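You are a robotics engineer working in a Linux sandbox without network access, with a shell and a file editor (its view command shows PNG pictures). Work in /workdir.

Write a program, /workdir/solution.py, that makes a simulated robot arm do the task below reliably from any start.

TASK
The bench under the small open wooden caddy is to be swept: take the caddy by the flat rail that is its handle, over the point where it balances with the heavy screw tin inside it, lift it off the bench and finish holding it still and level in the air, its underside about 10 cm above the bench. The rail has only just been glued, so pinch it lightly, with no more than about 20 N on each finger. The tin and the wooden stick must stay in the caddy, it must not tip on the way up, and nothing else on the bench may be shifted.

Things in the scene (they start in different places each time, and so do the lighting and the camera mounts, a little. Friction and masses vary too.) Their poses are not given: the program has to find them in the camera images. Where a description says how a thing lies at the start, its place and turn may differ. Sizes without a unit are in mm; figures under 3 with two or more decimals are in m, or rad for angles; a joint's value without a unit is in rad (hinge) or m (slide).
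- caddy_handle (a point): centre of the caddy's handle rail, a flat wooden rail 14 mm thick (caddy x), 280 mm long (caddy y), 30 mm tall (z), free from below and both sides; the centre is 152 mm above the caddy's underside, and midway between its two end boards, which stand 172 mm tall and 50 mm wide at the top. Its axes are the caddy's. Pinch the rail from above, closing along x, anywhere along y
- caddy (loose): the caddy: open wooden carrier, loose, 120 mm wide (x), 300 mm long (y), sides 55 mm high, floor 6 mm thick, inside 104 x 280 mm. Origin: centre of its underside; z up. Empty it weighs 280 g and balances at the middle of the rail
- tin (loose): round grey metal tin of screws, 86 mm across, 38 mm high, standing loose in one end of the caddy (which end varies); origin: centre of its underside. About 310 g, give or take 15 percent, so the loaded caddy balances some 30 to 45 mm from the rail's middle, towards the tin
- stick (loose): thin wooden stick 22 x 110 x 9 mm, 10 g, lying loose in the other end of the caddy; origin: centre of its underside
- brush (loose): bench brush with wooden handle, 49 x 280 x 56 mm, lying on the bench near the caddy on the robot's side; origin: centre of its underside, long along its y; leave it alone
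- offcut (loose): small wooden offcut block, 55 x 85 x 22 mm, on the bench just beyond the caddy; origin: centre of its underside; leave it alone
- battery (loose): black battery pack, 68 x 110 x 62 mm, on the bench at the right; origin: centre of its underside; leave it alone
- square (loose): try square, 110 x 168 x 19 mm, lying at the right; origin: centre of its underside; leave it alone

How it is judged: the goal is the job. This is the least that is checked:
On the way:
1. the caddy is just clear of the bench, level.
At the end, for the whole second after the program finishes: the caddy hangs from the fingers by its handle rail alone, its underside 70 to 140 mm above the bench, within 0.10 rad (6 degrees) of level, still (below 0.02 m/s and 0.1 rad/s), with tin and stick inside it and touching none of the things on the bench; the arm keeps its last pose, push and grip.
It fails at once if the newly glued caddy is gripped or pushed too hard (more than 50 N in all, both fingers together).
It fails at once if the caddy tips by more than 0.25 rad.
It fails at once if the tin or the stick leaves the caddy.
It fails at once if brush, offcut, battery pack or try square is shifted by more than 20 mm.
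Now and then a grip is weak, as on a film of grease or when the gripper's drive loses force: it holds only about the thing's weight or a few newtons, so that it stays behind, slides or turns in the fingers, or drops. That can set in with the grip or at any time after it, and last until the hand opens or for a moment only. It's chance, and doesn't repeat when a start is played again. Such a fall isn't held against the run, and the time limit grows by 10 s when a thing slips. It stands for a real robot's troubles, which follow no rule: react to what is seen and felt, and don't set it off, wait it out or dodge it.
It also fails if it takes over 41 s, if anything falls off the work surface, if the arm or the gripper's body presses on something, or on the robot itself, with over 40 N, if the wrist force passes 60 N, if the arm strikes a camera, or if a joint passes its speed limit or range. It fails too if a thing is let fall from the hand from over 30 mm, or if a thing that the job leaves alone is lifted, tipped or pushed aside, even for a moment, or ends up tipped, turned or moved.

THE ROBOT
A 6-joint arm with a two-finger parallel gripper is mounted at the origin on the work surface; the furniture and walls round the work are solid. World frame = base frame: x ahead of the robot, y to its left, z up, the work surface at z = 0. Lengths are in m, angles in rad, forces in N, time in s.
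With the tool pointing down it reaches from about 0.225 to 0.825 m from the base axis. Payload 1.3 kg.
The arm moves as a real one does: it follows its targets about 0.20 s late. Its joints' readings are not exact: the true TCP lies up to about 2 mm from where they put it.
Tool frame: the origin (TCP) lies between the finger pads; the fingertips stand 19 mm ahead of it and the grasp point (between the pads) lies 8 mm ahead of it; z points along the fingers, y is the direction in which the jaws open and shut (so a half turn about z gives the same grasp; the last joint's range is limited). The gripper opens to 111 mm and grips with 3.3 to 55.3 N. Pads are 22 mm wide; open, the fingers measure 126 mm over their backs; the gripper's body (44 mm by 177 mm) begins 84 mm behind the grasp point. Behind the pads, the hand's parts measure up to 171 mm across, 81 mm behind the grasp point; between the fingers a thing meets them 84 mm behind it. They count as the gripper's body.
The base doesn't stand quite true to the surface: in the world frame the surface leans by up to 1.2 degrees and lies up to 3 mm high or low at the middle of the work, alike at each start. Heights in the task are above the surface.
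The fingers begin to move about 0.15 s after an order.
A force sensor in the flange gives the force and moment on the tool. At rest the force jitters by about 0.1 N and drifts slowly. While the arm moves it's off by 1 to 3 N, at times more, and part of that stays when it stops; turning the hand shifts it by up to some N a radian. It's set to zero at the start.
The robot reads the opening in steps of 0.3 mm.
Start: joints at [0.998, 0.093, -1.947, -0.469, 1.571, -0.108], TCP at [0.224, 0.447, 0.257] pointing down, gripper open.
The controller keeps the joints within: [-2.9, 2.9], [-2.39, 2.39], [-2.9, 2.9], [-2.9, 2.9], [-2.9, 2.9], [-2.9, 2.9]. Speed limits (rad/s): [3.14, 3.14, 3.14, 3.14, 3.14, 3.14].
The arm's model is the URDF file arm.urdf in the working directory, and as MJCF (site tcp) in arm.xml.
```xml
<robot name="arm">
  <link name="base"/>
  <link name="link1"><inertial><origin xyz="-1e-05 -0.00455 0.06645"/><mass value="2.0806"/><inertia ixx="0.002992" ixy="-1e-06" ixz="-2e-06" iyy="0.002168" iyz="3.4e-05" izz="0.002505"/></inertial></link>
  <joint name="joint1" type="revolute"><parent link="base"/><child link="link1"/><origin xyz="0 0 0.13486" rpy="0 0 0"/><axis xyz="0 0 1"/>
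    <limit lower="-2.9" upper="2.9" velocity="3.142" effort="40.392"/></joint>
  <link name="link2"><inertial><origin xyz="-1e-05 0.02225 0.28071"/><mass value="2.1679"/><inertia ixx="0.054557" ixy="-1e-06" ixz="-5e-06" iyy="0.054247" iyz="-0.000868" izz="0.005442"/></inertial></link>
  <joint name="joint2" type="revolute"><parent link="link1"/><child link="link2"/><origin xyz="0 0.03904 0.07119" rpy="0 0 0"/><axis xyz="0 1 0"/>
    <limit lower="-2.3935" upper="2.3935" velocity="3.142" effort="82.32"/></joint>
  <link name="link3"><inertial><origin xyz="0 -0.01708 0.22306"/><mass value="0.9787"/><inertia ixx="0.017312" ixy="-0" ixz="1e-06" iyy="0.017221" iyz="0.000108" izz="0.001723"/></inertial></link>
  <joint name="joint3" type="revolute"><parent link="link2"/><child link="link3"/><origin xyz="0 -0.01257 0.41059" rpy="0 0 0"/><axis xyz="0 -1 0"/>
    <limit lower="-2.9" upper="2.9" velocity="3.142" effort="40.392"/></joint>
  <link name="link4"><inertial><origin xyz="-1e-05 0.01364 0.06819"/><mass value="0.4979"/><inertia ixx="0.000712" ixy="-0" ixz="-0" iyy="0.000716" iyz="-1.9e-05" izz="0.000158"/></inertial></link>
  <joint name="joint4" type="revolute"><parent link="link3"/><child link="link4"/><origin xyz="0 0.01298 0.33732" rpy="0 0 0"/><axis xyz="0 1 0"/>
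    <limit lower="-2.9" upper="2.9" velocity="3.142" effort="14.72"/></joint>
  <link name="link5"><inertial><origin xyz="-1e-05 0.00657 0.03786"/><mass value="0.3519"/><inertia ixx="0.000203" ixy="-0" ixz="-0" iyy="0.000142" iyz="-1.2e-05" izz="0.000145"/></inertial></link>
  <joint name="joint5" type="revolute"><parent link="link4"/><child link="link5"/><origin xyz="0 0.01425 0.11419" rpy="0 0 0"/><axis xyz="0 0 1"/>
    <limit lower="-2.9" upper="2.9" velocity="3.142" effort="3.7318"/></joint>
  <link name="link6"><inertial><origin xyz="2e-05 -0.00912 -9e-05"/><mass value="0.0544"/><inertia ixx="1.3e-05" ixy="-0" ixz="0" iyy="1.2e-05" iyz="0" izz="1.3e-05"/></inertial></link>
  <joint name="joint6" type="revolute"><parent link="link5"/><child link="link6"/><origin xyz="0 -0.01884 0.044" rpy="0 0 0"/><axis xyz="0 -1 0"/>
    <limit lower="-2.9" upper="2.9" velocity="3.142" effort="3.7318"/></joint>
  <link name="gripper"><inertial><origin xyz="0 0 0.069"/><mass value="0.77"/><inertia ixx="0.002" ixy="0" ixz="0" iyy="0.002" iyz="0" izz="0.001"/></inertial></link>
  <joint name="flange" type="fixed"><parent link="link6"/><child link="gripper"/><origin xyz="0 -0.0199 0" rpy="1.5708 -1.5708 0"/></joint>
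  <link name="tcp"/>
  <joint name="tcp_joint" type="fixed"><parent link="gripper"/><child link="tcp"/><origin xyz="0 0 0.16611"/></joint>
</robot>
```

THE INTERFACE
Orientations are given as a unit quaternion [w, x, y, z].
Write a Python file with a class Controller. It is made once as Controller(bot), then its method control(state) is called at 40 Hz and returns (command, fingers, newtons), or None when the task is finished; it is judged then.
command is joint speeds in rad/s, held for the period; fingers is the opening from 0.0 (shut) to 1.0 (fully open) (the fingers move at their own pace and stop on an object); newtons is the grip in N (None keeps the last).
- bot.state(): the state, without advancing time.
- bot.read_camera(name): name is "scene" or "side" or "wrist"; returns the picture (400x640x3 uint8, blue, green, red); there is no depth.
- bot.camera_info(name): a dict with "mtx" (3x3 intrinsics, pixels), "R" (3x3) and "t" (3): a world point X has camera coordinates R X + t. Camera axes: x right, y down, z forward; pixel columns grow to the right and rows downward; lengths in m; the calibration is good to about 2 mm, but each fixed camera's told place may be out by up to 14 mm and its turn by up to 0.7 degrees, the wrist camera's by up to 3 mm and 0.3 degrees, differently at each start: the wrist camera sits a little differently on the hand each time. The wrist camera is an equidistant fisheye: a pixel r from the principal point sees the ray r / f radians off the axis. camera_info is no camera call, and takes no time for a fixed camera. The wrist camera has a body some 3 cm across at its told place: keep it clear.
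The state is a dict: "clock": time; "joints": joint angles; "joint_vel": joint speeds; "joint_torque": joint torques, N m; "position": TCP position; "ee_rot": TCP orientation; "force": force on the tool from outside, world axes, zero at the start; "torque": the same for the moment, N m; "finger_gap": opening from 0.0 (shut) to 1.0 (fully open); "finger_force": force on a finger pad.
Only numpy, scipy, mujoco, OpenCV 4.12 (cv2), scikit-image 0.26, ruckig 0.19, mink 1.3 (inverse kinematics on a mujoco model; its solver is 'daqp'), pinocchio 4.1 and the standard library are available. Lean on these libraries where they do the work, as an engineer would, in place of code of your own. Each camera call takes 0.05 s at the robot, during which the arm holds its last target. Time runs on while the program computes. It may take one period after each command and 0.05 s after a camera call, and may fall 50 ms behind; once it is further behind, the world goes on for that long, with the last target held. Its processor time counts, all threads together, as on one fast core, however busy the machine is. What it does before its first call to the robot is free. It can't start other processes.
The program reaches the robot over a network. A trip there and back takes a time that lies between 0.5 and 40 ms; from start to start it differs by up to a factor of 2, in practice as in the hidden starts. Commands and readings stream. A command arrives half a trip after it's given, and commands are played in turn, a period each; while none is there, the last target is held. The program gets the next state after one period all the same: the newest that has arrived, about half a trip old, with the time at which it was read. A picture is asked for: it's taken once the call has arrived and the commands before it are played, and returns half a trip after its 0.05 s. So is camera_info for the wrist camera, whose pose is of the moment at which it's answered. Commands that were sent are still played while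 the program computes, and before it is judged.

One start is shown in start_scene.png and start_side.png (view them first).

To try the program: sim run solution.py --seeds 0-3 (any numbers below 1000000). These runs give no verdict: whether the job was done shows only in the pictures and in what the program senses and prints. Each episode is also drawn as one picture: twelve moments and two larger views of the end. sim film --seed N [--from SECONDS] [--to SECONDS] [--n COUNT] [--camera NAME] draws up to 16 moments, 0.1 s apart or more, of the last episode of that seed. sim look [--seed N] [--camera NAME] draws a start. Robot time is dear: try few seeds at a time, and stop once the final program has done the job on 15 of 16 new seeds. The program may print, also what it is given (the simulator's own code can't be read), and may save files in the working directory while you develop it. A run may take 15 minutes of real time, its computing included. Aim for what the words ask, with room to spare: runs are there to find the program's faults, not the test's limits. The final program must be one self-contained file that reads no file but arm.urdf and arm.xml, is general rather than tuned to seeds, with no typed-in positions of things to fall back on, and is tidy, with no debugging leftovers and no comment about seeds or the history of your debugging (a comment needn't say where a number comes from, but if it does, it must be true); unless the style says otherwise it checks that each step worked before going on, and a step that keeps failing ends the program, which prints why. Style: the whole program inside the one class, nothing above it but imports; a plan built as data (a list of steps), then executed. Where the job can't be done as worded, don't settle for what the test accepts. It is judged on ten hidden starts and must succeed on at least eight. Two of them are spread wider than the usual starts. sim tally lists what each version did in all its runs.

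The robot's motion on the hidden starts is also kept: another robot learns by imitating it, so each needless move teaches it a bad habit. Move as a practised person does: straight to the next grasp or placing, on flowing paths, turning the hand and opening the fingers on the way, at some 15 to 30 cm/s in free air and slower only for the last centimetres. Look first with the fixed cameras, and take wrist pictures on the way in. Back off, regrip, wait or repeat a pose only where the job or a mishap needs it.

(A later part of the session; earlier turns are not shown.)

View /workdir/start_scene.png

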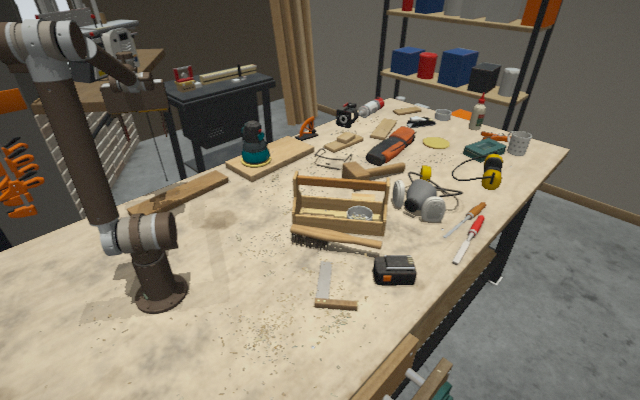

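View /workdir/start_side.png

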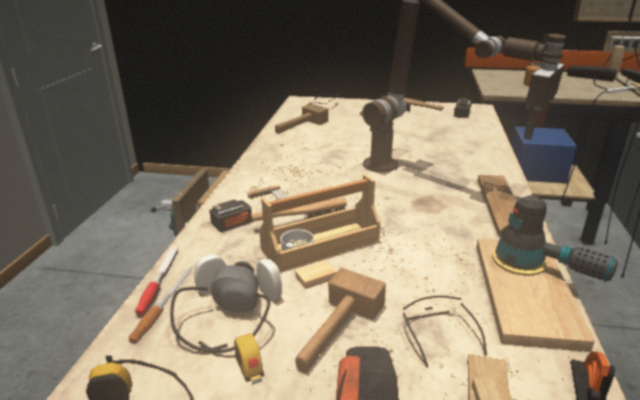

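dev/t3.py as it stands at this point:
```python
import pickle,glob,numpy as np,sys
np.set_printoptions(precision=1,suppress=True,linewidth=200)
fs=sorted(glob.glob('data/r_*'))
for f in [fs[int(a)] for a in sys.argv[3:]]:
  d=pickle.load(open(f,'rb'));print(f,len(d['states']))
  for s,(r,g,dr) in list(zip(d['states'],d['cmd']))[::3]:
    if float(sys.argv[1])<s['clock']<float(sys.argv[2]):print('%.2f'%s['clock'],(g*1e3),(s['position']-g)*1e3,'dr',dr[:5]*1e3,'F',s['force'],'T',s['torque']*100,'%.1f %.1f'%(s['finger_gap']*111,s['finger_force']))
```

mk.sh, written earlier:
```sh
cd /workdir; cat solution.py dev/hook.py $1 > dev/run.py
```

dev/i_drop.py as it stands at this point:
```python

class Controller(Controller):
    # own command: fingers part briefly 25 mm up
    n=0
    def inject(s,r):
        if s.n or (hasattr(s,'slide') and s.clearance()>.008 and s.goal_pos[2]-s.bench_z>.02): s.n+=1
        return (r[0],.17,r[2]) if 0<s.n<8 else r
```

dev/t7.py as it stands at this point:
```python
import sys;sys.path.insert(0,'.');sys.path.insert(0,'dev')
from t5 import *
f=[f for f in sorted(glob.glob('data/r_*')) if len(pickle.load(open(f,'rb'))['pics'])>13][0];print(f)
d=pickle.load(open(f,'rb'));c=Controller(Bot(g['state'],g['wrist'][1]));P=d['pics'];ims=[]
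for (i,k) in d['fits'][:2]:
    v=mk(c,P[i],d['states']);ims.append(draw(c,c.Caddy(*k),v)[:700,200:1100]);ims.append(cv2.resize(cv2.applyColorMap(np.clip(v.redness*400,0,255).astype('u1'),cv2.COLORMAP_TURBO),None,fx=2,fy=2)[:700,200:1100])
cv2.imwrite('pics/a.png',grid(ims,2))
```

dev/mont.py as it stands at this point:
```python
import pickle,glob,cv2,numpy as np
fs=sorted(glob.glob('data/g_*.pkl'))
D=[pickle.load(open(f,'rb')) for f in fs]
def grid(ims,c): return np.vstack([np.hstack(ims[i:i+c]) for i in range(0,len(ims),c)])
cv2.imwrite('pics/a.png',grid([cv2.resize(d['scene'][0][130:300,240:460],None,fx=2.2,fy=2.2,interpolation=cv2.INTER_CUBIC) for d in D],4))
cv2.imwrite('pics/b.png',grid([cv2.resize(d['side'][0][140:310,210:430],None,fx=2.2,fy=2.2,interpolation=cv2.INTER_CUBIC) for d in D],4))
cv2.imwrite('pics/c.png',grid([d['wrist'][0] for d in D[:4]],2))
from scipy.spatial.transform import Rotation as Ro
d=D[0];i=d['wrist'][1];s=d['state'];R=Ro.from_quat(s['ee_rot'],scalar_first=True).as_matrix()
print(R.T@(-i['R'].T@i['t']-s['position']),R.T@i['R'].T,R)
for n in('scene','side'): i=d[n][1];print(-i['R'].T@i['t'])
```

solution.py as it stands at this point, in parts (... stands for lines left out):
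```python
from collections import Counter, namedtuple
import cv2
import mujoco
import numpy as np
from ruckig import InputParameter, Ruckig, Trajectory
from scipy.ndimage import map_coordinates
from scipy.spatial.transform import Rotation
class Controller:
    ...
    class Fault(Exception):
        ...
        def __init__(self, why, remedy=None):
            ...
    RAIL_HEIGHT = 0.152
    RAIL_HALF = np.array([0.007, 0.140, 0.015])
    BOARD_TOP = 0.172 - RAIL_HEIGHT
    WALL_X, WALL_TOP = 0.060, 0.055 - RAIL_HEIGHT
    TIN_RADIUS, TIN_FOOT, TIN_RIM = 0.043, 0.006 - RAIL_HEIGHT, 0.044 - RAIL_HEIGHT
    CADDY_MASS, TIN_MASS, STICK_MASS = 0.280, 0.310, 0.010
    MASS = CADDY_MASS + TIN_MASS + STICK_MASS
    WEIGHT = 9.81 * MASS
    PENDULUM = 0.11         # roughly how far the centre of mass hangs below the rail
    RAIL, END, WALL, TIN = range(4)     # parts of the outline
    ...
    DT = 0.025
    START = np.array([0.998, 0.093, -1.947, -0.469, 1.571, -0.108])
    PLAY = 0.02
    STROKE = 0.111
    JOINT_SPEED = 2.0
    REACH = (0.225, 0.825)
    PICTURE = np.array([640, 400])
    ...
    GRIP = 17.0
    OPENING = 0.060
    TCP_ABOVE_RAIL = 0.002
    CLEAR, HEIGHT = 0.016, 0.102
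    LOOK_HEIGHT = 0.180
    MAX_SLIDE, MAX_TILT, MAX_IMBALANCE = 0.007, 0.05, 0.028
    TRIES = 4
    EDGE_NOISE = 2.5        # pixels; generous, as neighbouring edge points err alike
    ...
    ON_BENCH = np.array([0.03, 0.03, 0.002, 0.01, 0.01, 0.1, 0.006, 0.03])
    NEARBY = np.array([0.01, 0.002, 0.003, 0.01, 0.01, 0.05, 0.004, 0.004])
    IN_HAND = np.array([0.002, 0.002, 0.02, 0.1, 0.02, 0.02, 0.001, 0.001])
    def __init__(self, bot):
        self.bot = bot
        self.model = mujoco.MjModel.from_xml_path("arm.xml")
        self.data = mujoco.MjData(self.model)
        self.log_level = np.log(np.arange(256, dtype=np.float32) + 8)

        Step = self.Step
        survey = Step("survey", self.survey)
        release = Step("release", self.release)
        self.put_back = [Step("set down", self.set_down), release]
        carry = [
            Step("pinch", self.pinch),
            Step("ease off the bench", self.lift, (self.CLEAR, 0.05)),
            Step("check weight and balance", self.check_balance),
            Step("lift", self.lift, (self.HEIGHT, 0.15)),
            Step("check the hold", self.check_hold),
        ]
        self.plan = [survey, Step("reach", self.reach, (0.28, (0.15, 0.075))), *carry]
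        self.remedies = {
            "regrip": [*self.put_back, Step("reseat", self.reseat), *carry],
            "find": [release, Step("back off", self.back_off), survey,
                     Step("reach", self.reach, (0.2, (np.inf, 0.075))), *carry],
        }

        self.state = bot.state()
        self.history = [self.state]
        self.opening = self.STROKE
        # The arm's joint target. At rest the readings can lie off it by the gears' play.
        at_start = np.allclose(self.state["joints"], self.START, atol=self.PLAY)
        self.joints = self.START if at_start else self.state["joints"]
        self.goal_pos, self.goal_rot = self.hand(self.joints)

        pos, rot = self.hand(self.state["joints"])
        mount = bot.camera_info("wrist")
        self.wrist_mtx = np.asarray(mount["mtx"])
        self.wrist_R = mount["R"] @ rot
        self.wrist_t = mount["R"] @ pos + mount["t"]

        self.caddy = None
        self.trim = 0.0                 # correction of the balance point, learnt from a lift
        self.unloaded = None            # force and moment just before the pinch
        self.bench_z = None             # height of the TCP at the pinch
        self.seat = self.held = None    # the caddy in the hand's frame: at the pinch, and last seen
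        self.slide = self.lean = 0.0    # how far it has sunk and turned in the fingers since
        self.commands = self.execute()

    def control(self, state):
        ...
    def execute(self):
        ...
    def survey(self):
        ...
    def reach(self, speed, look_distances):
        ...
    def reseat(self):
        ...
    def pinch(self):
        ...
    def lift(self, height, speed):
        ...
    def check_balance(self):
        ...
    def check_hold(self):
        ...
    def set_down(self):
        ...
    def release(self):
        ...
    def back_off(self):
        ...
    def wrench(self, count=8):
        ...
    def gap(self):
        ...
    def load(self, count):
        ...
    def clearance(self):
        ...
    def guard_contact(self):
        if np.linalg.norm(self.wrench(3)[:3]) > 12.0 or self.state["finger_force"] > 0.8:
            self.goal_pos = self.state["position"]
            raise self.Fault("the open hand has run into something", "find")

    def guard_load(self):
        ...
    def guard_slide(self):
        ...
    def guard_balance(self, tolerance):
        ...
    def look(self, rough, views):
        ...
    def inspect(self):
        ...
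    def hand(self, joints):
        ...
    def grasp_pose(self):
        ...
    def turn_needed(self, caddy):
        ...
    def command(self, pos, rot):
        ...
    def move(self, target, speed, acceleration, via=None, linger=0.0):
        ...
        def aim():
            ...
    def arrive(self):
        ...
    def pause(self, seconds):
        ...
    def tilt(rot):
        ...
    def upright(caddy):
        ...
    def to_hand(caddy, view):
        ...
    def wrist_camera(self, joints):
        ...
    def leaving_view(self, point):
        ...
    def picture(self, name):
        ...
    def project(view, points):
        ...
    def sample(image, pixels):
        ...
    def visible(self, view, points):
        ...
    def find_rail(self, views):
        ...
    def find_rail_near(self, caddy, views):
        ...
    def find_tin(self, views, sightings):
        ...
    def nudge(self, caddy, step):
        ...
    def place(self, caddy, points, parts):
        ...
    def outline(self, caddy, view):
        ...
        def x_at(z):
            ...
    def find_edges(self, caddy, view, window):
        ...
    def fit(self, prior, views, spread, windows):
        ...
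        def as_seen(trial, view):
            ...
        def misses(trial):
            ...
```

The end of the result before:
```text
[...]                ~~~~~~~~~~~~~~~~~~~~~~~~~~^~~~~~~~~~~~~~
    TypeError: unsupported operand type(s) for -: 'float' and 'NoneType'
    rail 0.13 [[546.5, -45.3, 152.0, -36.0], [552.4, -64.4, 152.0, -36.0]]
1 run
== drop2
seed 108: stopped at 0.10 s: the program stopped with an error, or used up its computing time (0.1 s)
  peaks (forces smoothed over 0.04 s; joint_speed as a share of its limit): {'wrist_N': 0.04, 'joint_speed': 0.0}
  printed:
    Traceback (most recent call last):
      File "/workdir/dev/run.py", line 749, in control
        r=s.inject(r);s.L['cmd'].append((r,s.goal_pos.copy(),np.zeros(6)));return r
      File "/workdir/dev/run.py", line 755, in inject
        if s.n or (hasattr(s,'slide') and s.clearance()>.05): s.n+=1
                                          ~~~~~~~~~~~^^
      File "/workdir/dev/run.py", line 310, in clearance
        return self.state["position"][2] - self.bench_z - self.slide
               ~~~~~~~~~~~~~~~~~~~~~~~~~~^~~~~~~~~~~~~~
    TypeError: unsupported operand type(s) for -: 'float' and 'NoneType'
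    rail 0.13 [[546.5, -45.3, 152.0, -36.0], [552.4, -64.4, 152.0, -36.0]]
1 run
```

```bash
cd /workdir; sed -i "s/hasattr(s,'slide')/s.bench_z is not None/" dev/i_*.py; for m in late drop2; do sh dev/mk.sh dev/i_$m.py; echo == $m; sim run dev/run.py --seeds 108 | cut -c1-150; done
```

```text
== late
seed 108: ran (14.62 s, 0.2 s of it while the program computed)
  peaks (forces smoothed over 0.04 s; joint_speed as a share of its limit): {'wrist_N': 6.39, 'joint_speed': 0.21}
  printed:
    rail 0.13 [[546.5, -45.3, 152.0, -36.0], [552.4, -64.4, 152.0, -36.0]]
    survey [549.4, -54.8, 152.0, -36.0, 0.0, 0.0, 0.0, -53.0]
    2.85 fit [541.6, -58.6, 150.6, -34.5, -0.1, 0.1, 0.1, -68.6] [122   4  71  39] hand [-66.4  21.5 126.4]
    3.23 fit [542.0, -59.2, 150.5, -34.5, -0.0, 0.3, -0.1, -69.9] [232   4 168  77] hand [-12.7 -17.   72.6]
    4.33 fit [541.3, -59.1, 151.5, -34.6, 0.1, 0.2, -0.3, -71.4] [63  0 66 11] hand [  0.5 -33.8   1.5]
    5.33 insp slide 0.4 lean 0.004 clear 14 [60  0 66 11] F [-0.1  1.  -6.3] imb -10.5 ff 17.0 gap 14.0
    inject 6.2333
    6.4 s, lift: the grip has fallen to 3.3 N
    6.38 insp slide 0.6 lean 0.005 clear 90 [62  0 59 11] F [-0.2  0.7 -6.3] imb -5.8 ff 3.3 gap 14.0
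    7.61 insp slide 2.3 lean 0.007 clear 39 [62  0 60 13] F [-0.8  1.  -6. ] imb -5.7 ff 3.3 gap 14.0
    9.13 insp slide 2.7 lean 0.011 clear 0 [63  0 69 11] F [-0.4  0.9 -6.2] imb -6.2 ff 3.3 gap 14.0
    9.66 fit [540.6, -61.3, 151.1, -34.7, 0.3, 0.3, -0.5, -69.8] [94  0 62 24] hand [  0.9 -32.1   5.9]
    10.64 fit [540.1, -61.1, 151.2, -34.7, 0.4, 0.3, -0.4, -70.4] [63  0 69 13] hand [  0.5 -34.4   2.1]
    11.64 insp slide 0.2 lean 0.005 clear 14 [62  0 68 12] F [-0.3 -0.3 -5.7] imb -2.6 ff 17.0 gap 14.0
    12.97 insp slide 0.4 lean 0.006 clear 100 [61  0 61 12] F [-0.6  0.1 -5.9] imb 1.5 ff 17.0 gap 14.0
    13.27 insp slide 0.5 lean 0.007 clear 101 [62  0 61 12] F [ 0.2 -0.3 -6.7] imb -0.9 ff 17.0 gap 14.0
    Holding the caddy 101 mm above the bench, 0.021 rad from level.
seed 108 drawn, picture: /workdir/pics/film_38_108.png
1 run
== drop2
seed 108: ran (14.68 s, 0.38 s of it while the program computed)
  peaks (forces smoothed over 0.04 s; joint_speed as a share of its limit): {'wrist_N': 6.22, 'joint_speed': 0.21}
  printed:
    rail 0.13 [[546.5, -45.3, 152.0, -36.0], [552.4, -64.4, 152.0, -36.0]]
    survey [549.4, -54.8, 152.0, -36.0, 0.0, 0.0, 0.0, -53.0]
    2.86 fit [541.5, -58.5, 150.6, -34.5, -0.1, 0.1, 0.2, -68.6] [117   4  72  39] hand [-66.2  21.5 126.4]
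    3.24 fit [541.9, -59.2, 150.5, -34.6, -0.0, 0.3, 0.1, -70.0] [233   4 169  78] hand [-12.7 -17.   72.6]
    4.34 fit [541.3, -59.2, 151.5, -34.6, 0.1, 0.2, -0.3, -71.2] [63  0 66 13] hand [  0.5 -33.9   1.5]
    5.34 insp slide 2.2 lean 0.012 clear 12 [62  0 67 12] F [-0.   1.  -6.3] imb -8.8 ff 17.0 gap 14.0
    6.4 s, lift: the grip has fallen to 0.0 N
    6.39 insp slide 82.2 lean -0.039 clear 15 [79  0 37 13] F [-0.1  0.9 -2.2] imb -3.4 ff 0.0 gap 14.2
    6.5 s, set down: the rail is no longer between the fingers
    rail 0.127 [[543.1, -30.8, 152.0, -33.0], [559.9, -41.7, 152.0, -33.0]]
    survey [551.5, -36.3, 152.0, -33.0, 0.0, 0.0, 0.0, -69.0]
    8.50 fit [538.5, -51.7, 150.6, -31.8, 0.0, 0.2, -4.8, -66.9] [160   8  93  49] hand [  6.8 -38.7 180.9]
    9.60 fit [538.2, -51.5, 150.5, -31.8, 0.0, 0.2, -4.9, -67.3] [296   8 167  96] hand [  3.2 -40.   73.9]
    10.70 fit [537.5, -51.4, 151.3, -31.9, 0.2, 0.2, -4.4, -68.5] [61  0 67 12] hand [  0.6 -33.1   1.6]
    11.70 insp slide 0.6 lean 0.006 clear 14 [61  0 68 11] F [ 0.  -0.2 -5.9] imb -6.6 ff 17.0 gap 14.0
    13.03 insp slide 0.2 lean 0.008 clear 101 [60  0 63 10] F [-0.1  0.1 -5.9] imb -4.9 ff 17.0 gap 14.0
    13.32 insp slide 0.2 lean 0.011 clear 102 [63  0 63 10] F [ 0.5 -0.1 -6.4] imb -5.1 ff 17.0 gap 14.0
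    Holding the caddy 102 mm above the bench, 0.022 rad from level.
seed 108 drawn, picture: /workdir/pics/film_39_108.png
1 run
```

```bash
cd /workdir; sim run solution.py --seeds 200-207 | grep -v printed; sim run solution.py --seeds 208-215 | grep -v printed
```

```text
seed 200: ran (8.21 s, 0.19 s of it while the program computed)
  peaks (forces smoothed over 0.04 s; joint_speed as a share of its limit): {'wrist_N': 6.25, 'joint_speed': 0.24}
    Holding the caddy 101 mm above the bench, 0.006 rad from level.
seed 201: ran (8.53 s, 0.2 s of it while the program computed)
  peaks (forces smoothed over 0.04 s; joint_speed as a share of its limit): {'wrist_N': 6.1, 'joint_speed': 0.36}
    Holding the caddy 102 mm above the bench, 0.017 rad from level.
seed 202: ran (8.02 s, 0.22 s of it while the program computed)
  peaks (forces smoothed over 0.04 s; joint_speed as a share of its limit): {'wrist_N': 6.32, 'joint_speed': 0.44}
    Holding the caddy 101 mm above the bench, 0.015 rad from level.
seed 203: ran (8.13 s, 0.19 s of it while the program computed)
  peaks (forces smoothed over 0.04 s; joint_speed as a share of its limit): {'wrist_N': 6.54, 'joint_speed': 0.25}
    Holding the caddy 102 mm above the bench, 0.012 rad from level.
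seed 204: ran (7.86 s, 0.2 s of it while the program computed)
  peaks (forces smoothed over 0.04 s; joint_speed as a share of its limit): {'wrist_N': 6.76, 'joint_speed': 0.22}
    Holding the caddy 102 mm above the bench, 0.018 rad from level.
seed 205: ran (8.5 s, 0.17 s of it while the program computed)
  peaks (forces smoothed over 0.04 s; joint_speed as a share of its limit): {'wrist_N': 6.16, 'joint_speed': 0.23}
    Holding the caddy 102 mm above the bench, 0.013 rad from level.
seed 206: ran (8.45 s, 0.16 s of it while the program computed)
  peaks (forces smoothed over 0.04 s; joint_speed as a share of its limit): {'wrist_N': 6.57, 'joint_speed': 0.22}
    Holding the caddy 102 mm above the bench, 0.018 rad from level.
seed 207: ran (7.94 s, 0.16 s of it while the program computed)
  peaks (forces smoothed over 0.04 s; joint_speed as a share of its limit): {'wrist_N': 5.95, 'joint_speed': 0.47}
    Holding the caddy 102 mm above the bench, 0.009 rad from level.
seed 200 drawn, picture: /workdir/pics/film_47_200.png
seed 201 drawn, picture: /workdir/pics/film_47_201.png
seed 202 drawn, picture: /workdir/pics/film_47_202.png
seed 203 drawn, picture: /workdir/pics/film_47_203.png
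seed 204 drawn, picture: /workdir/pics/film_47_204.png
seed 205 drawn, picture: /workdir/pics/film_47_205.png
seed 206 drawn, picture: /workdir/pics/film_47_206.png
seed 207 drawn, picture: /workdir/pics/film_47_207.png
8 run
seed 208: ran (8.47 s, 0.21 s of it while the program computed)
  peaks (forces smoothed over 0.04 s; joint_speed as a share of its limit): {'wrist_N': 6.69, 'joint_speed': 0.23}
    Holding the caddy 101 mm above the bench, 0.024 rad from level.
seed 209: ran (8.15 s, 0.19 s of it while the program computed)
  peaks (forces smoothed over 0.04 s; joint_speed as a share of its limit): {'wrist_N': 6.58, 'joint_speed': 0.2}
    Holding the caddy 101 mm above the bench, 0.024 rad from level.
seed 210: ran (8.15 s, 0.21 s of it while the program computed)
  peaks (forces smoothed over 0.04 s; joint_speed as a share of its limit): {'wrist_N': 5.98, 'joint_speed': 0.42}
    Holding the caddy 101 mm above the bench, 0.035 rad from level.
seed 211: ran (8.01 s, 0.17 s of it while the program computed)
  peaks (forces smoothed over 0.04 s; joint_speed as a share of its limit): {'wrist_N': 6.99, 'joint_speed': 0.44}
    Holding the caddy 95 mm above the bench, 0.006 rad from level.
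seed 212: ran (8.31 s, 0.2 s of it while the program computed)
  peaks (forces smoothed over 0.04 s; joint_speed as a share of its limit): {'wrist_N': 6.69, 'joint_speed': 0.36}
    Holding the caddy 102 mm above the bench, 0.010 rad from level.
seed 213: ran (7.87 s, 0.21 s of it while the program computed)
  peaks (forces smoothed over 0.04 s; joint_speed as a share of its limit): {'wrist_N': 6.19, 'joint_speed': 0.29}
    Holding the caddy 102 mm above the bench, 0.015 rad from level.
seed 214: ran (6.07 s, 0.69 s of it while the program computed)
  peaks (forces smoothed over 0.04 s; joint_speed as a share of its limit): {'wrist_N': 7.24, 'joint_speed': 0.55}
    2.5 s, reach: the open hand has run into something
    3.6 s, reach: the open hand has run into something
    4.2 s, reach: the open hand has run into something
    4.8 s, reach: the open hand has run into something
    Giving up: 'reach' failed 4 times.
seed 215: ran (8.11 s, 0.17 s of it while the program computed)
  peaks (forces smoothed over 0.04 s; joint_speed as a share of its limit): {'wrist_N': 6.13, 'joint_speed': 0.47}
    Holding the caddy 101 mm above the bench, 0.010 rad from level.
seed 208 drawn, picture: /workdir/pics/film_55_208.png
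seed 209 drawn, picture: /workdir/pics/film_55_209.png
seed 210 drawn, picture: /workdir/pics/film_55_210.png
seed 211 drawn, picture: /workdir/pics/film_55_211.png
seed 212 drawn, picture: /workdir/pics/film_55_212.png
seed 213 drawn, picture: /workdir/pics/film_55_213.png
seed 214 drawn, picture: /workdir/pics/film_55_214.png
seed 215 drawn, picture: /workdir/pics/film_55_215.png
8 run
```

View /workdir/pics/film_55_214.png

```bash
cd /workdir; sh dev/mk.sh; sim run dev/run.py --seeds 214 | cut -c1-140; python3 dev/t3.py 0 5 -1 | sed 's/dr \[[^]]*\]//'
```

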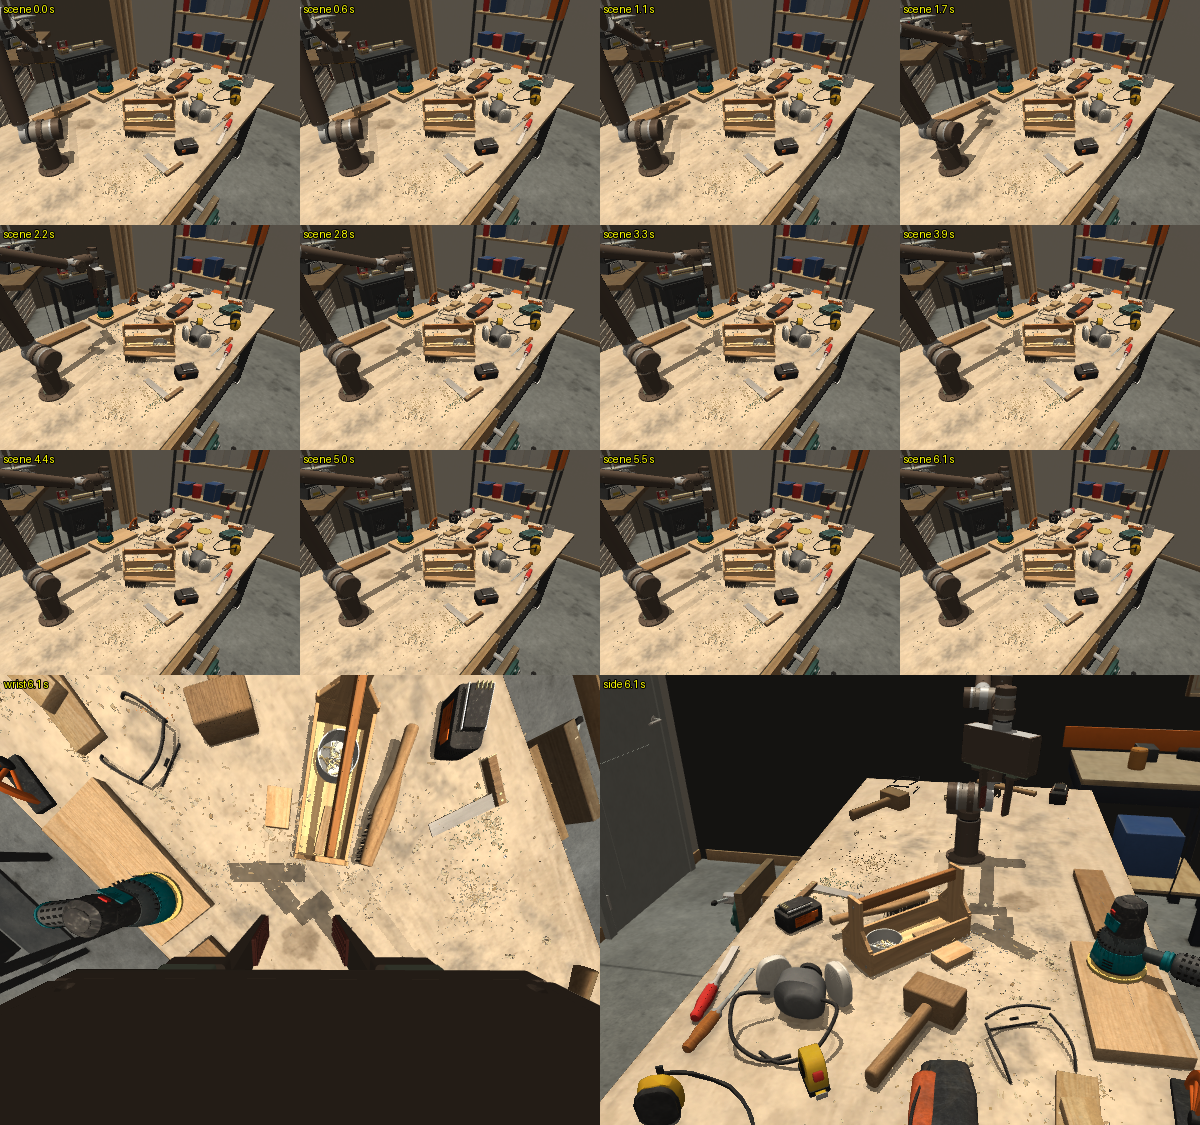

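```text
seed 214: ran (6.0 s, 0.67 s of it while the program computed)
  peaks (forces smoothed over 0.04 s; joint_speed as a share of its limit): {'wrist_N': 7.19, 'joint_speed': 0.55}
  printed:
    rail 0.098 [[534.2, -121.3, 152.0, 48.0], [495.3, -80.9, 152.0, 48.0]]
    survey [514.7, -101.1, 152.0, -132.0, 0.0, 0.0, -0.0, 69.0]
    2.4 s, reach: the open hand has run into something
    rail 0.098 [[525.6, -118.9, 152.0, 48.0], [501.2, -86.2, 152.0, 48.0]]
    survey [513.4, -102.6, 152.0, -132.0, 0.0, 0.0, -0.0, 77.0]
    3.6 s, reach: the open hand has run into something
    rail 0.098 [[534.2, -121.3, 152.0, 48.0], [492.3, -78.2, 152.0, 48.0]]
    survey [513.2, -99.7, 152.0, -132.0, 0.0, 0.0, -0.0, 69.0]
    4.1 s, reach: the open hand has run into something
    rail 0.099 [[534.2, -121.3, 152.0, 48.0], [501.2, -86.2, 152.0, 48.0]]
    survey [517.7, -103.8, 152.0, -132.0, 0.0, 0.0, -0.0, 69.0]
    4.7 s, reach: the open hand has run into something
    Giving up: 'reach' failed 4 times.
seed 214 drawn, picture: /workdir/pics/film_56_214.png
1 run
data/r_1799215061930.pkl 146
0.36 [224.4 446.7 257.5] [-4.7 -2.3 -4.6]  F [ 0.1 -0.2 -0.3] T [-0.3 -0.2  0.5] 110.9 0.0
0.43 [225.1 445.5 257.7] [-5.4 -1.1 -4.9]  F [ 0.1 -0.4 -0.3] T [-0.9 -0.9  0.6] 110.9 0.0
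0.51 [226.8 442.3 258.4] [-7.2  2.1 -5.5]  F [ 0.1 -0.  -0.3] T [ 0.4 -1.   0.7] 110.9 0.0
0.58 [229.6 437.3 259.4] [-9.7  6.8 -5.7]  F [0.3 0.5 0.1] T [0.9 0.1 0.1] 110.9 0.0
0.66 [233.5 430.3 260.7] [-12.3  13.2  -5. ]  F [-0.7  1.2 -0.1] T [ 5.8  5.7 -0.6] 110.9 0.0
0.73 [238.4 421.3 262.5] [-13.   19.3  -3.8]  F [-0.5  1.2  0.9] T [ 2.2 -1.1 -0.2] 110.9 0.0
0.81 [244.4 410.4 264.7] [-15.1  25.   -4.3]  F [0.4 1.2 0.1] T [ 4.2  1.6 -0.8] 110.9 0.0
0.88 [251.5 397.6 267.2] [-17.1  30.7  -5. ]  F [0.3 1.1 0.4] T [ 4.  -1.1 -0.1] 110.9 0.0
0.96 [259.6 382.8 270. ] [-19.8  36.2  -5.8]  F [0.7 1.5 0.4] T [ 4.6 -0.1 -0.1] 110.9 0.0
1.03 [268.7 366.  273.2] [-22.5  41.7  -6.9]  F [1.7 2.  0.2] T [ 5.3 -0.6  0.3] 110.9 0.0
1.11 [278.5 348.1 276.6] [-24.9  46.5  -7.5]  F [2.8 3.3 0.1] T [ 7.1 -1.8 -0.9] 110.9 0.0
1.18 [288.4 329.9 280. ] [-26.3  49.8  -7.9]  F [ 1.5  3.3 -0.3] T [ 8.9 -2.8 -1.5] 110.9 0.0
1.26 [298.3 311.7 283.2] [-27.   51.6  -7.9]  F [2.  4.5 0.8] T [ 8.8 -3.2 -1.8] 110.9 0.0
1.33 [308.2 293.4 286.4] [-27.3  52.6  -7.7]  F [2.4 4.9 0.2] T [ 9.7 -4.9 -1.5] 110.9 0.0
1.41 [318.1 275.1 289.4] [-27.3  53.1  -7.4]  F [ 3.   4.  -0.1] T [ 9.1 -5.5 -1.9] 110.9 0.0
1.48 [327.9 256.8 292.3] [-27.3  53.4  -7. ]  F [3.4 6.1 0.4] T [12.3 -7.7 -3.8] 110.9 0.0
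1.56 [337.8 238.5 295. ] [-27.3  53.6  -6.6]  F [4.5 5.9 0.5] T [11.2 -8.4 -3.8] 110.9 0.0
1.63 [347.7 220.1 297.5] [-27.3  53.7  -6.1]  F [ 4.4  7.5 -0. ] T [13.4 -8.4 -4.6] 110.9 0.0
1.71 [357.6 201.7 299.8] [-27.3  53.8  -5.6]  F [6.4 6.3 0.3] T [ 12.7 -13.1  -5.3] 110.9 0.0
1.78 [367.4 183.3 301.8] [-27.4  54.   -5. ]  F [6.  6.7 0.5] T [ 13.8 -13.7  -5.7] 110.9 0.0
1.86 [377.3 164.9 303.6] [-28.   53.8  -5.3]  F [7.4 7.8 0.2] T [ 13.9 -15.3  -6. ] 110.9 0.0
1.93 [387.2 146.4 305. ] [-29.1  53.5  -6.2]  F [7.6 5.8 0. ] T [ 13.7 -15.5  -6.6] 110.9 0.0
2.01 [397.1 127.9 306. ] [-30.5  53.3  -7.4]  F [8.7 7.1 0.6] T [ 13.8 -16.8  -7.2] 110.9 0.0
2.08 [407.  109.4 306.6] [-31.   53.4  -6.1]  F [7.5 4.5 0.8] T [ 12.2 -17.8  -6.7] 110.9 0.0
2.16 [417.   90.9 306.7] [-31.3  53.6  -2.8]  F [9.2 6.1 0.6] T [ 10.9 -19.7  -8.2] 110.9 0.0
2.23 [426.9  72.4 306.2] [-31.3  53.9  -0.4]  F [9.1 6.  0.7] T [ 12.1 -20.8  -8.2] 110.9 0.0
2.31 [436.8  53.9 305. ] [-31.7  54.1   1.3]  F [ 9.7  6.4 -1. ] T [ 13.6 -22.8  -7.4] 110.9 0.0
2.38 [446.8  35.5 303. ] [-32.2  54.1   3. ]  F [10.7  5.9  1. ] T [ 13.7 -24.7  -9.6] 110.9 0.0
2.46 [420.7  77.5 305.4] [ 3.3 -6.1 -0.4]  F [11.   5.6  0.4] T [ 13.2 -24.5  -8.6] 110.9 0.0
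2.53 [420.7  77.5 305.9] [ 11.1 -24.2  -2. ]  F [13.   3.2 -0.4] T [ 10.4 -49.6  -8.4] 110.9 0.0
2.61 [420.7  77.5 308.1] [  9.9 -17.6  -2.9]  F [13.   8.9  0.2] T [ 61.4 -40.8  -8.3] 109.9 0.0
2.68 [420.7  77.5 312.6] [ 6.3 -8.8 -5. ]  F [10.6  8.6  0.3] T [ 46.7 -25.9  -9.3] 101.2 0.0
2.76 [420.7  77.5 318.4] [ 3.7 -7.6 -9.9]  F [11.3  5.3  0.7] T [ 10.3 -23.1 -10.5] 89.8 0.0
2.83 [420.7  77.5 324.3] [  0.5  -4.8 -15.3]  F [11.8  3.9  0.2] T [  8.  -25.6  -9.3] 78.1 0.0
2.91 [420.7  77.5 329. ] [ -2.2  -0.8 -18.7]  F [11.3  6.2 -0.2] T [ 24.5 -23.5  -9.7] 66.5 0.0
2.98 [420.7  77.5 331.4] [ -1.4  -1.2 -14.7]  F [11.5  5.5  0.8] T [ 10.9 -27.9  -9.2] 61.4 0.0
3.06 [420.7  77.5 332. ] [-0.8 -0.1 -9.1]  F [11.3  5.2  0.2] T [  9.7 -26.4  -8.6] 60.4 0.0
3.13 [420.7  77.5 332. ] [-0.5  0.5 -5. ]  F [11.1  4.8  0.2] T [ 12.1 -27.   -9.4] 60.1 0.0
3.21 [420.7  77.5 332. ] [-0.4  0.5 -2.7]  F [11.5  5.3  0.1] T [ 11.9 -27.2  -9.7] 60.1 0.0
3.57 [420.5  77.8 331.7] [0. 0. 0.]  F [11.7  4.8 -0.4] T [ 10.2 -27.3  -9.1] 59.9 0.0
3.64 [420.5  77.8 331.8] [ 0.  -0.  -0.1]  F [11.7  4.8 -0. ] T [ 10.9 -27.7  -9.6] 59.9 0.0
3.72 [420.5  77.8 332. ] [ 0.  -0.  -0.2]  F [11.5  4.9 -0.3] T [ 10.6 -26.9 -10.1] 59.9 0.0
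3.79 [420.5  77.8 332. ] [-0.  -0.1 -0.1]  F [11.9  4.7 -0.1] T [ 10.3 -26.9  -9.6] 59.9 0.0
4.12 [420.5  77.7 332. ] [-0.1  0.2 -0. ]  F [11.8  5.1 -0.4] T [ 12.2 -27.1  -8.5] 59.9 0.0
4.19 [420.4  77.9 332. ] [-0.  0. -0.]  F [11.6  5.2 -0.1] T [ 10.  -27.6  -9.1] 59.9 0.0
4.27 [420.4  77.9 332. ] [-0.   0.1 -0. ]  F [11.5  5.1 -0.1] T [ 10.7 -26.6  -9.9] 59.9 0.0
4.34 [420.4  77.9 332. ] [-0.   0.2 -0. ]  F [11.6  5.   0.2] T [ 11.2 -27.5  -8.7] 59.9 0.0
4.67 [420.4  77.9 332. ] [-0.   0.2 -0. ]  F [11.9  4.9 -0.1] T [ 10.2 -27.1  -9.6] 59.9 0.0
```

```bash
cd /workdir; python3 - <<'E'
s=open('solution.py').read()
a='''        if np.linalg.norm(self.wrench(3)[:3]) > 12.0 or self.state["finger_force"] > 0.8:
''';assert a in s
s=s.replace(a,'''        """Stop at a touch. Turning the hand shifts the force's zero, so only a sudden change counts."""
        jump = np.linalg.norm((self.wrench(3) - self.wrench(16))[:3])
        if jump > 10.0 or self.state["finger_force"] > 0.8:
''').replace("(np.inf, 0.075)","(0.2, 0.075)")
open('solution.py','w').write(s)
import pickle,glob,numpy as np
o=[]
for f in sorted(glob.glob('data/r_*')):
    S=pickle.load(open(f,'rb'))['states'];F=np.array([s['force'] for s in S])
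    o.append(round(max(np.linalg.norm(F[max(i-2,0):i+1].mean(0)-F[max(i-15,0):i+1].mean(0)) for i in range(len(S)) if S[i]['finger_gap']>.5),1))
print('largest jump with open hand',np.array(o))
E
sim run solution.py --seeds 214 | grep -v printed; sim run solution.py --seeds 300-307 | grep -v -E 'printed|drawn'; sim run solution.py --seeds 308-315 | grep -v -E 'printed|drawn'
```

```text
largest jump with open hand [1.6 1.7 1.4 3.8 1.5 1.2 1.2 1.5 1.4 1.5 2.1 1.6 1.7 1.6 5.5]
seed 214: ran (8.49 s, 0.21 s of it while the program computed)
  peaks (forces smoothed over 0.04 s; joint_speed as a share of its limit): {'wrist_N': 6.81, 'joint_speed': 0.22}
    Holding the caddy 102 mm above the bench, 0.005 rad from level.
seed 214 drawn, picture: /workdir/pics/film_57_214.png
1 run
seed 300: ran (8.38 s, 0.22 s of it while the program computed)
  peaks (forces smoothed over 0.04 s; joint_speed as a share of its limit): {'wrist_N': 6.92, 'joint_speed': 0.21}
    Holding the caddy 102 mm above the bench, 0.019 rad from level.
seed 301: ran (8.42 s, 0.19 s of it while the program computed)
  peaks (forces smoothed over 0.04 s; joint_speed as a share of its limit): {'wrist_N': 6.59, 'joint_speed': 0.22}
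    Holding the caddy 102 mm above the bench, 0.010 rad from level.
seed 302: ran (7.99 s, 0.2 s of it while the program computed)
  peaks (forces smoothed over 0.04 s; joint_speed as a share of its limit): {'wrist_N': 6.99, 'joint_speed': 0.38}
    Holding the caddy 101 mm above the bench, 0.011 rad from level.
seed 303: ran (8.3 s, 0.19 s of it while the program computed)
  peaks (forces smoothed over 0.04 s; joint_speed as a share of its limit): {'wrist_N': 6.7, 'joint_speed': 0.26}
    Holding the caddy 101 mm above the bench, 0.011 rad from level.
seed 304: ran (7.85 s, 0.17 s of it while the program computed)
  peaks (forces smoothed over 0.04 s; joint_speed as a share of its limit): {'wrist_N': 6.11, 'joint_speed': 0.41}
    Holding the caddy 102 mm above the bench, 0.015 rad from level.
seed 305: ran (8.44 s, 0.18 s of it while the program computed)
  peaks (forces smoothed over 0.04 s; joint_speed as a share of its limit): {'wrist_N': 6.99, 'joint_speed': 0.26}
    Holding the caddy 102 mm above the bench, 0.021 rad from level.
seed 306: ran (8.1 s, 0.23 s of it while the program computed)
  peaks (forces smoothed over 0.04 s; joint_speed as a share of its limit): {'wrist_N': 6.22, 'joint_speed': 0.25}
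    Holding the caddy 102 mm above the bench, 0.013 rad from level.
seed 307: ran (8.0 s, 0.16 s of it while the program computed)
  peaks (forces smoothed over 0.04 s; joint_speed as a share of its limit): {'wrist_N': 6.5, 'joint_speed': 0.27}
    Holding the caddy 101 mm above the bench, 0.007 rad from level.
8 run
seed 308: ran (8.25 s, 0.18 s of it while the program computed)
  peaks (forces smoothed over 0.04 s; joint_speed as a share of its limit): {'wrist_N': 6.72, 'joint_speed': 0.3}
    Holding the caddy 101 mm above the bench, 0.011 rad from level.
seed 309: ran (8.47 s, 0.17 s of it while the program computed)
  peaks (forces smoothed over 0.04 s; joint_speed as a share of its limit): {'wrist_N': 6.62, 'joint_speed': 0.36}
    Holding the caddy 101 mm above the bench, 0.010 rad from level.
seed 310: ran (7.76 s, 0.17 s of it while the program computed)
  peaks (forces smoothed over 0.04 s; joint_speed as a share of its limit): {'wrist_N': 6.76, 'joint_speed': 0.32}
    Holding the caddy 101 mm above the bench, 0.014 rad from level.
seed 311: ran (8.17 s, 0.23 s of it while the program computed)
  peaks (forces smoothed over 0.04 s; joint_speed as a share of its limit): {'wrist_N': 6.74, 'joint_speed': 0.4}
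    Holding the caddy 101 mm above the bench, 0.009 rad from level.
seed 312: ran (8.47 s, 0.18 s of it while the program computed)
  peaks (forces smoothed over 0.04 s; joint_speed as a share of its limit): {'wrist_N': 5.95, 'joint_speed': 0.2}
    Holding the caddy 100 mm above the bench, 0.022 rad from level.
seed 313: ran (8.12 s, 0.17 s of it while the program computed)
  peaks (forces smoothed over 0.04 s; joint_speed as a share of its limit): {'wrist_N': 6.87, 'joint_speed': 0.2}
    Holding the caddy 101 mm above the bench, 0.021 rad from level.
seed 314: ran (7.87 s, 0.19 s of it while the program computed)
  peaks (forces smoothed over 0.04 s; joint_speed as a share of its limit): {'wrist_N': 6.36, 'joint_speed': 0.27}
    Holding the caddy 102 mm above the bench, 0.036 rad from level.
seed 315: ran (7.97 s, 0.18 s of it while the program computed)
  peaks (forces smoothed over 0.04 s; joint_speed as a share of its limit): {'wrist_N': 6.31, 'joint_speed': 0.46}
    Holding the caddy 102 mm above the bench, 0.008 rad from level.
8 run
```

```bash
cd /workdir; python3 - <<'E'
import glob,cv2,numpy as np
A=[];B=[]
for s in range(300,316):
    im=cv2.imread(glob.glob(f'pics/film_*_{s}.png')[0]);a=im[750:1070,780:1180].copy();cv2.putText(a,str(s),(4,18),0,.6,(0,255,255),2);A.append(a)
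    B.append(np.hstack([cv2.resize(im[y+70:y+190,x+90:x+210],None,fx=2,fy=2) for x,y in((0,0),(900,450))]))
g=lambda I:np.vstack([np.hstack(I[i:i+4]) for i in range(0,16,4)])
cv2.imwrite('pics/a.png',g(A));cv2.imwrite('pics/b.png',g(B))
E
sim tally | tail -8; grep -n -i -E 'seed|debug|pickle' solution.py; head -12 solution.py
```

View /workdir/pics/a.png

View /workdir/pics/b.png

```text
version 9, dev/run.py: 4 runs, on seeds 100-103; peak wrist force 7 N, highest fall 0 mm, largest shift of a thing to be left alone 40 mm
version 10, dev/run.py: 9 runs, on seeds 103-110,214; peak wrist force 7 N, highest fall 0 mm, largest shift of a thing to be left alone 0 mm
version 11, dev/run.py: 1 runs, on seeds 108; peak wrist force 0 N, highest fall 0 mm, largest shift of a thing to be left alone 0 mm
version 12, dev/run.py: 1 runs, on seeds 108; peak wrist force 0 N, highest fall 0 mm, largest shift of a thing to be left alone 0 mm
version 13, dev/run.py: 1 runs, on seeds 108; peak wrist force 6 N, highest fall 1 mm, largest shift of a thing to be left alone 0 mm
version 14, dev/run.py: 1 runs, on seeds 108; peak wrist force 6 N, highest fall 51 mm, largest shift of a thing to be left alone 0 mm
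version 15, solution.py: 16 runs, on seeds 200-215; peak wrist force 7 N, highest fall 0 mm, largest shift of a thing to be left alone 0 mm
version 16, solution.py as it stands: 17 runs, on seeds 214,300-315; peak wrist force 7 N, highest fall 0 mm, largest shift of a thing to be left alone 0 mm
from collections import Counter, namedtuple

import cv2
import mujoco
import numpy as np
from ruckig import InputParameter, Ruckig, Trajectory
from scipy.ndimage import map_coordinates
from scipy.spatial.transform import Rotation


class Controller:
    """Lifts the caddy by its rail, over the balance point, and holds it level.
```

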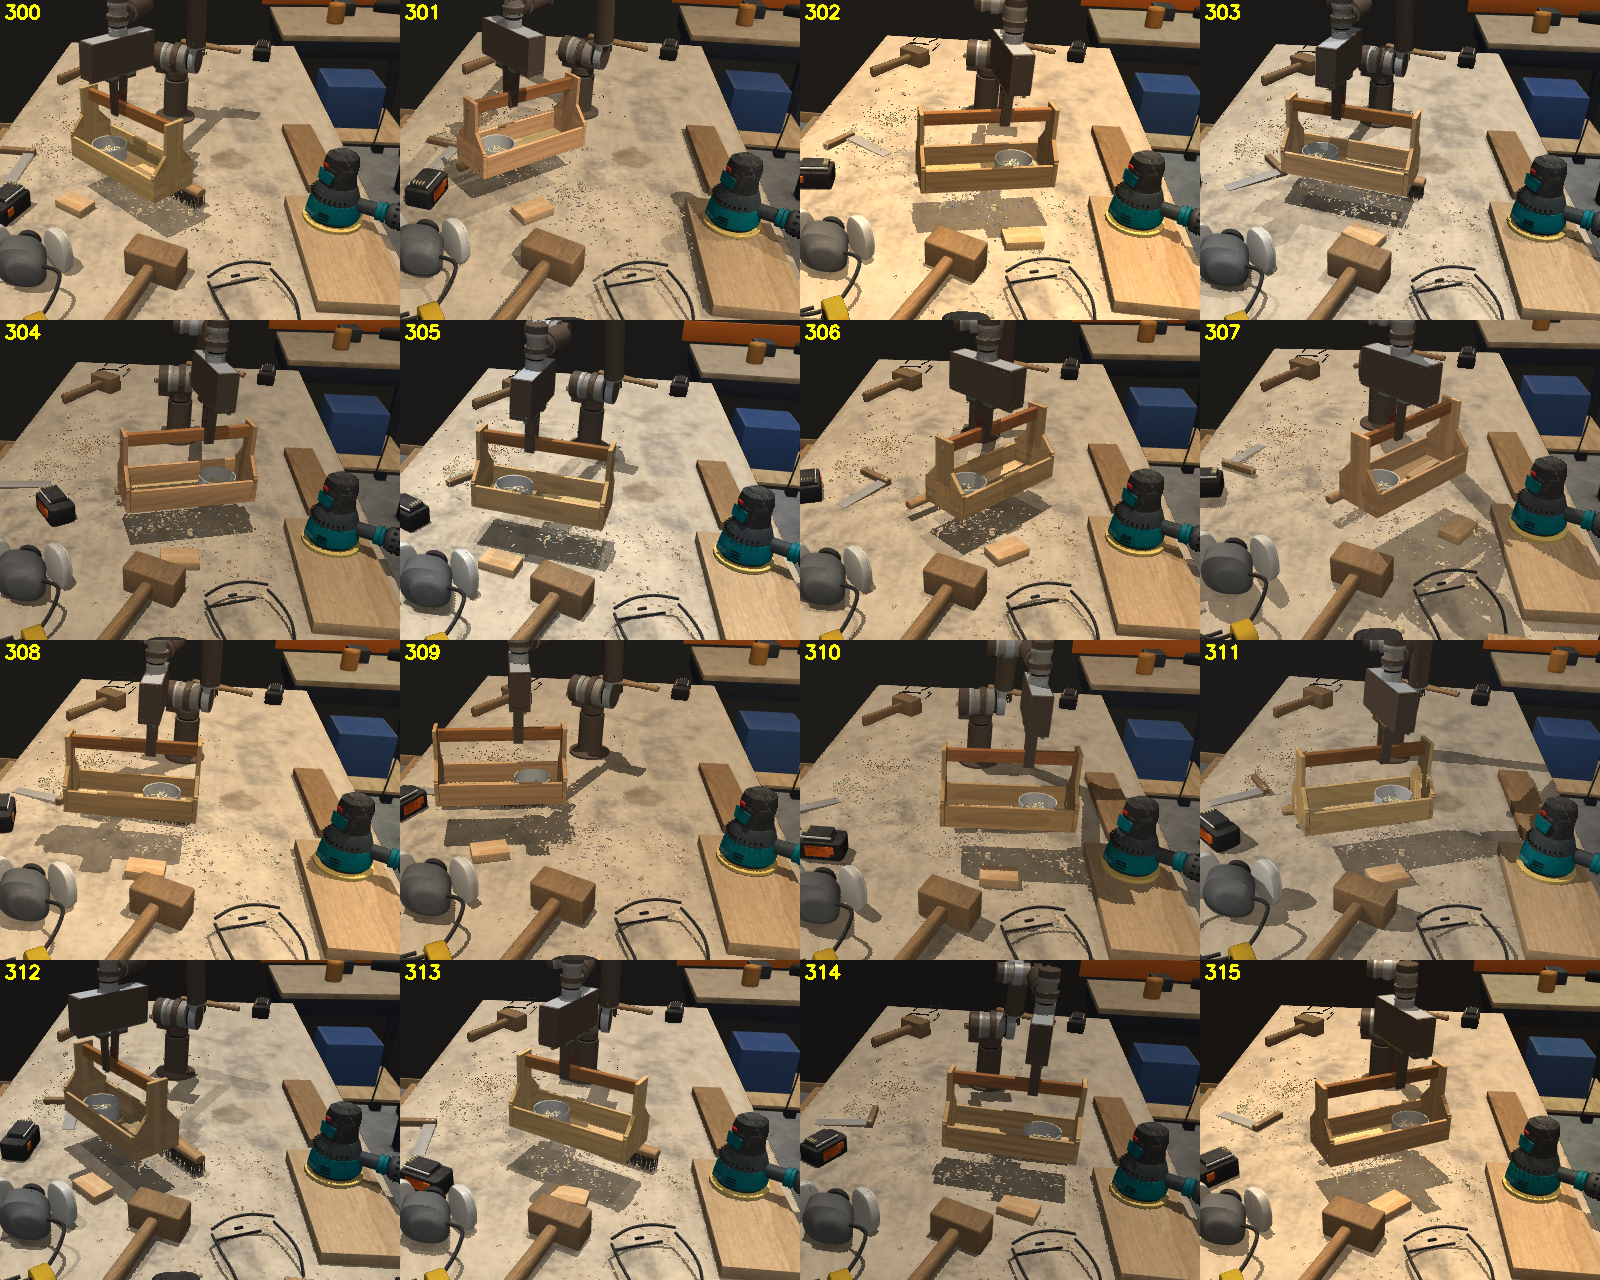

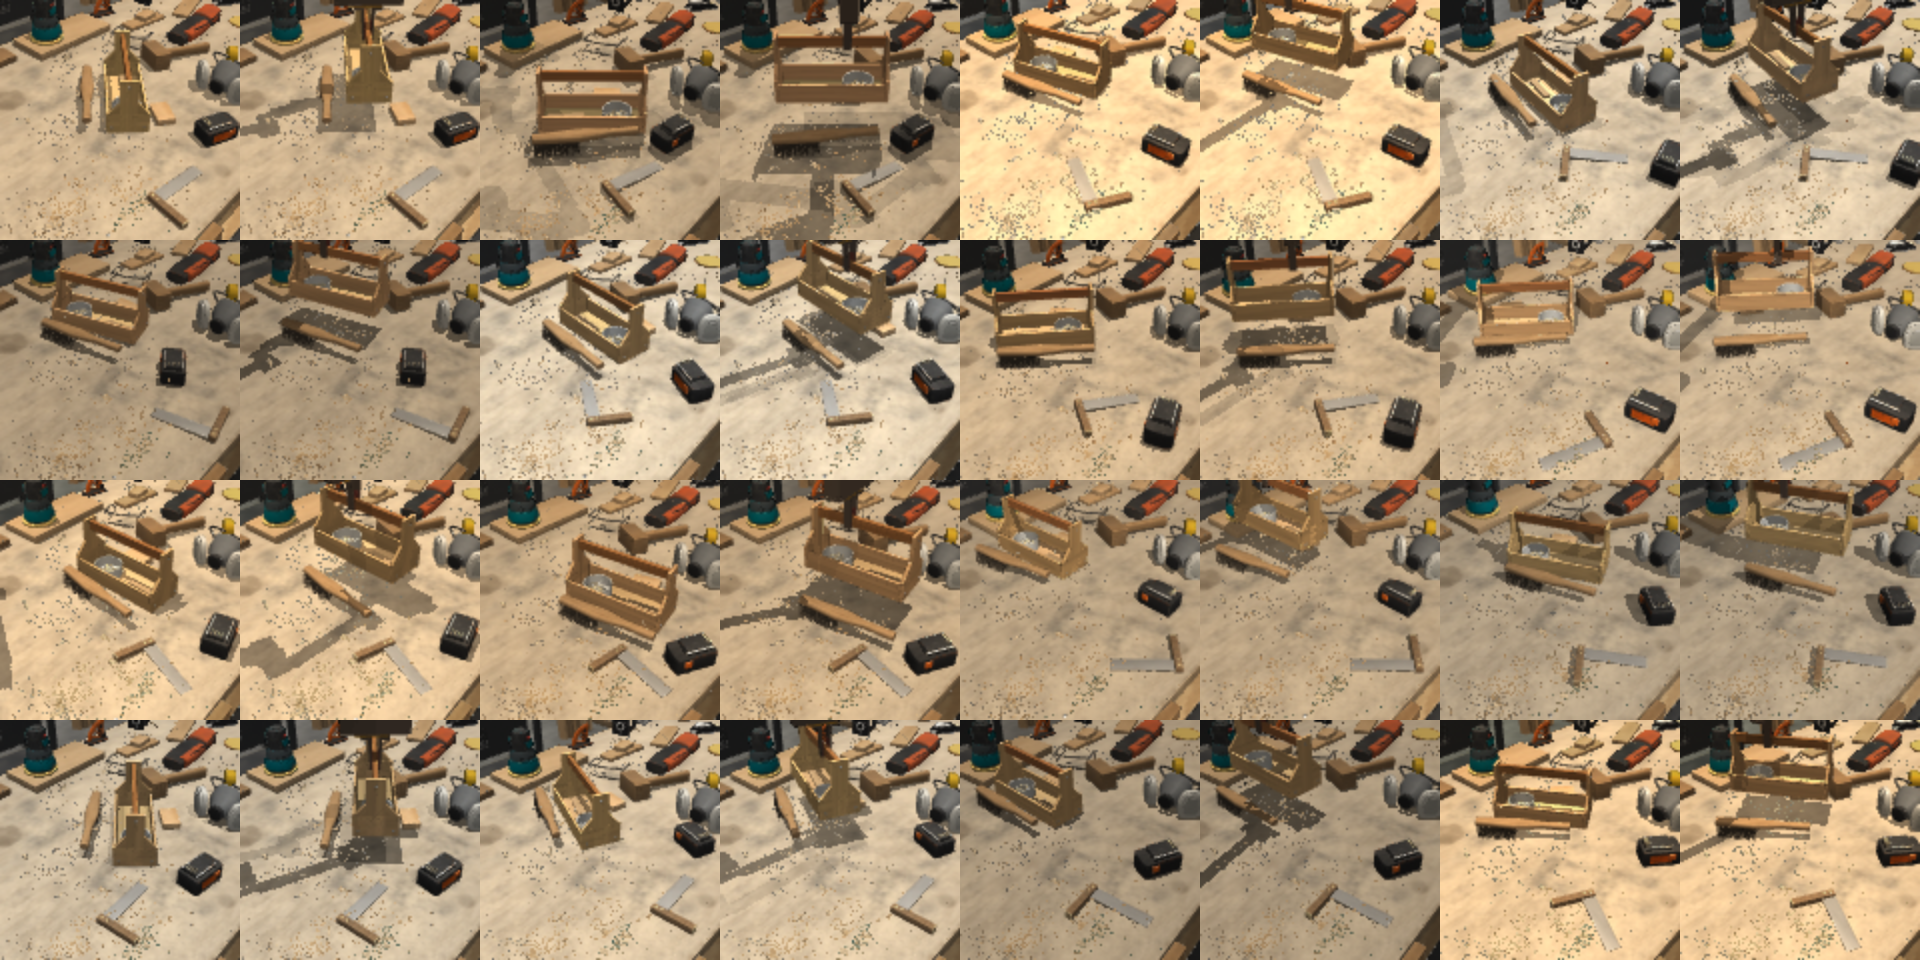

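```bash
cd /workdir; sim tally
```

```text
versions 1-4: 18 runs
version 5, dev/run.py: 1 runs, on seeds 5; peak wrist force 6 N, highest fall 0 mm, largest shift of a thing to be left alone 0 mm
version 6, dev/run.py: 1 runs, on seeds 5; peak wrist force 6 N, highest fall 2 mm, largest shift of a thing to be left alone 0 mm
version 7, dev/run.py: 1 runs, on seeds 5; peak wrist force 6 N, highest fall 7 mm, largest shift of a thing to be left alone 0 mm
version 8, dev/run.py: 2 runs, on seeds 3,47; peak wrist force 7 N, highest fall 59 mm, largest shift of a thing to be left alone 24 mm
version 9, dev/run.py: 4 runs, on seeds 100-103; peak wrist force 7 N, highest fall 0 mm, largest shift of a thing to be left alone 40 mm
version 10, dev/run.py: 9 runs, on seeds 103-110,214; peak wrist force 7 N, highest fall 0 mm, largest shift of a thing to be left alone 0 mm
version 11, dev/run.py: 1 runs, on seeds 108; peak wrist force 0 N, highest fall 0 mm, largest shift of a thing to be left alone 0 mm
version 12, dev/run.py: 1 runs, on seeds 108; peak wrist force 0 N, highest fall 0 mm, largest shift of a thing to be left alone 0 mm
version 13, dev/run.py: 1 runs, on seeds 108; peak wrist force 6 N, highest fall 1 mm, largest shift of a thing to be left alone 0 mm
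version 14, dev/run.py: 1 runs, on seeds 108; peak wrist force 6 N, highest fall 51 mm, largest shift of a thing to be left alone 0 mm
version 15, solution.py: 16 runs, on seeds 200-215; peak wrist force 7 N, highest fall 0 mm, largest shift of a thing to be left alone 0 mm
version 16, solution.py as it stands: 17 runs, on seeds 214,300-315; peak wrist force 7 N, highest fall 0 mm, largest shift of a thing to be left alone 0 mm
```

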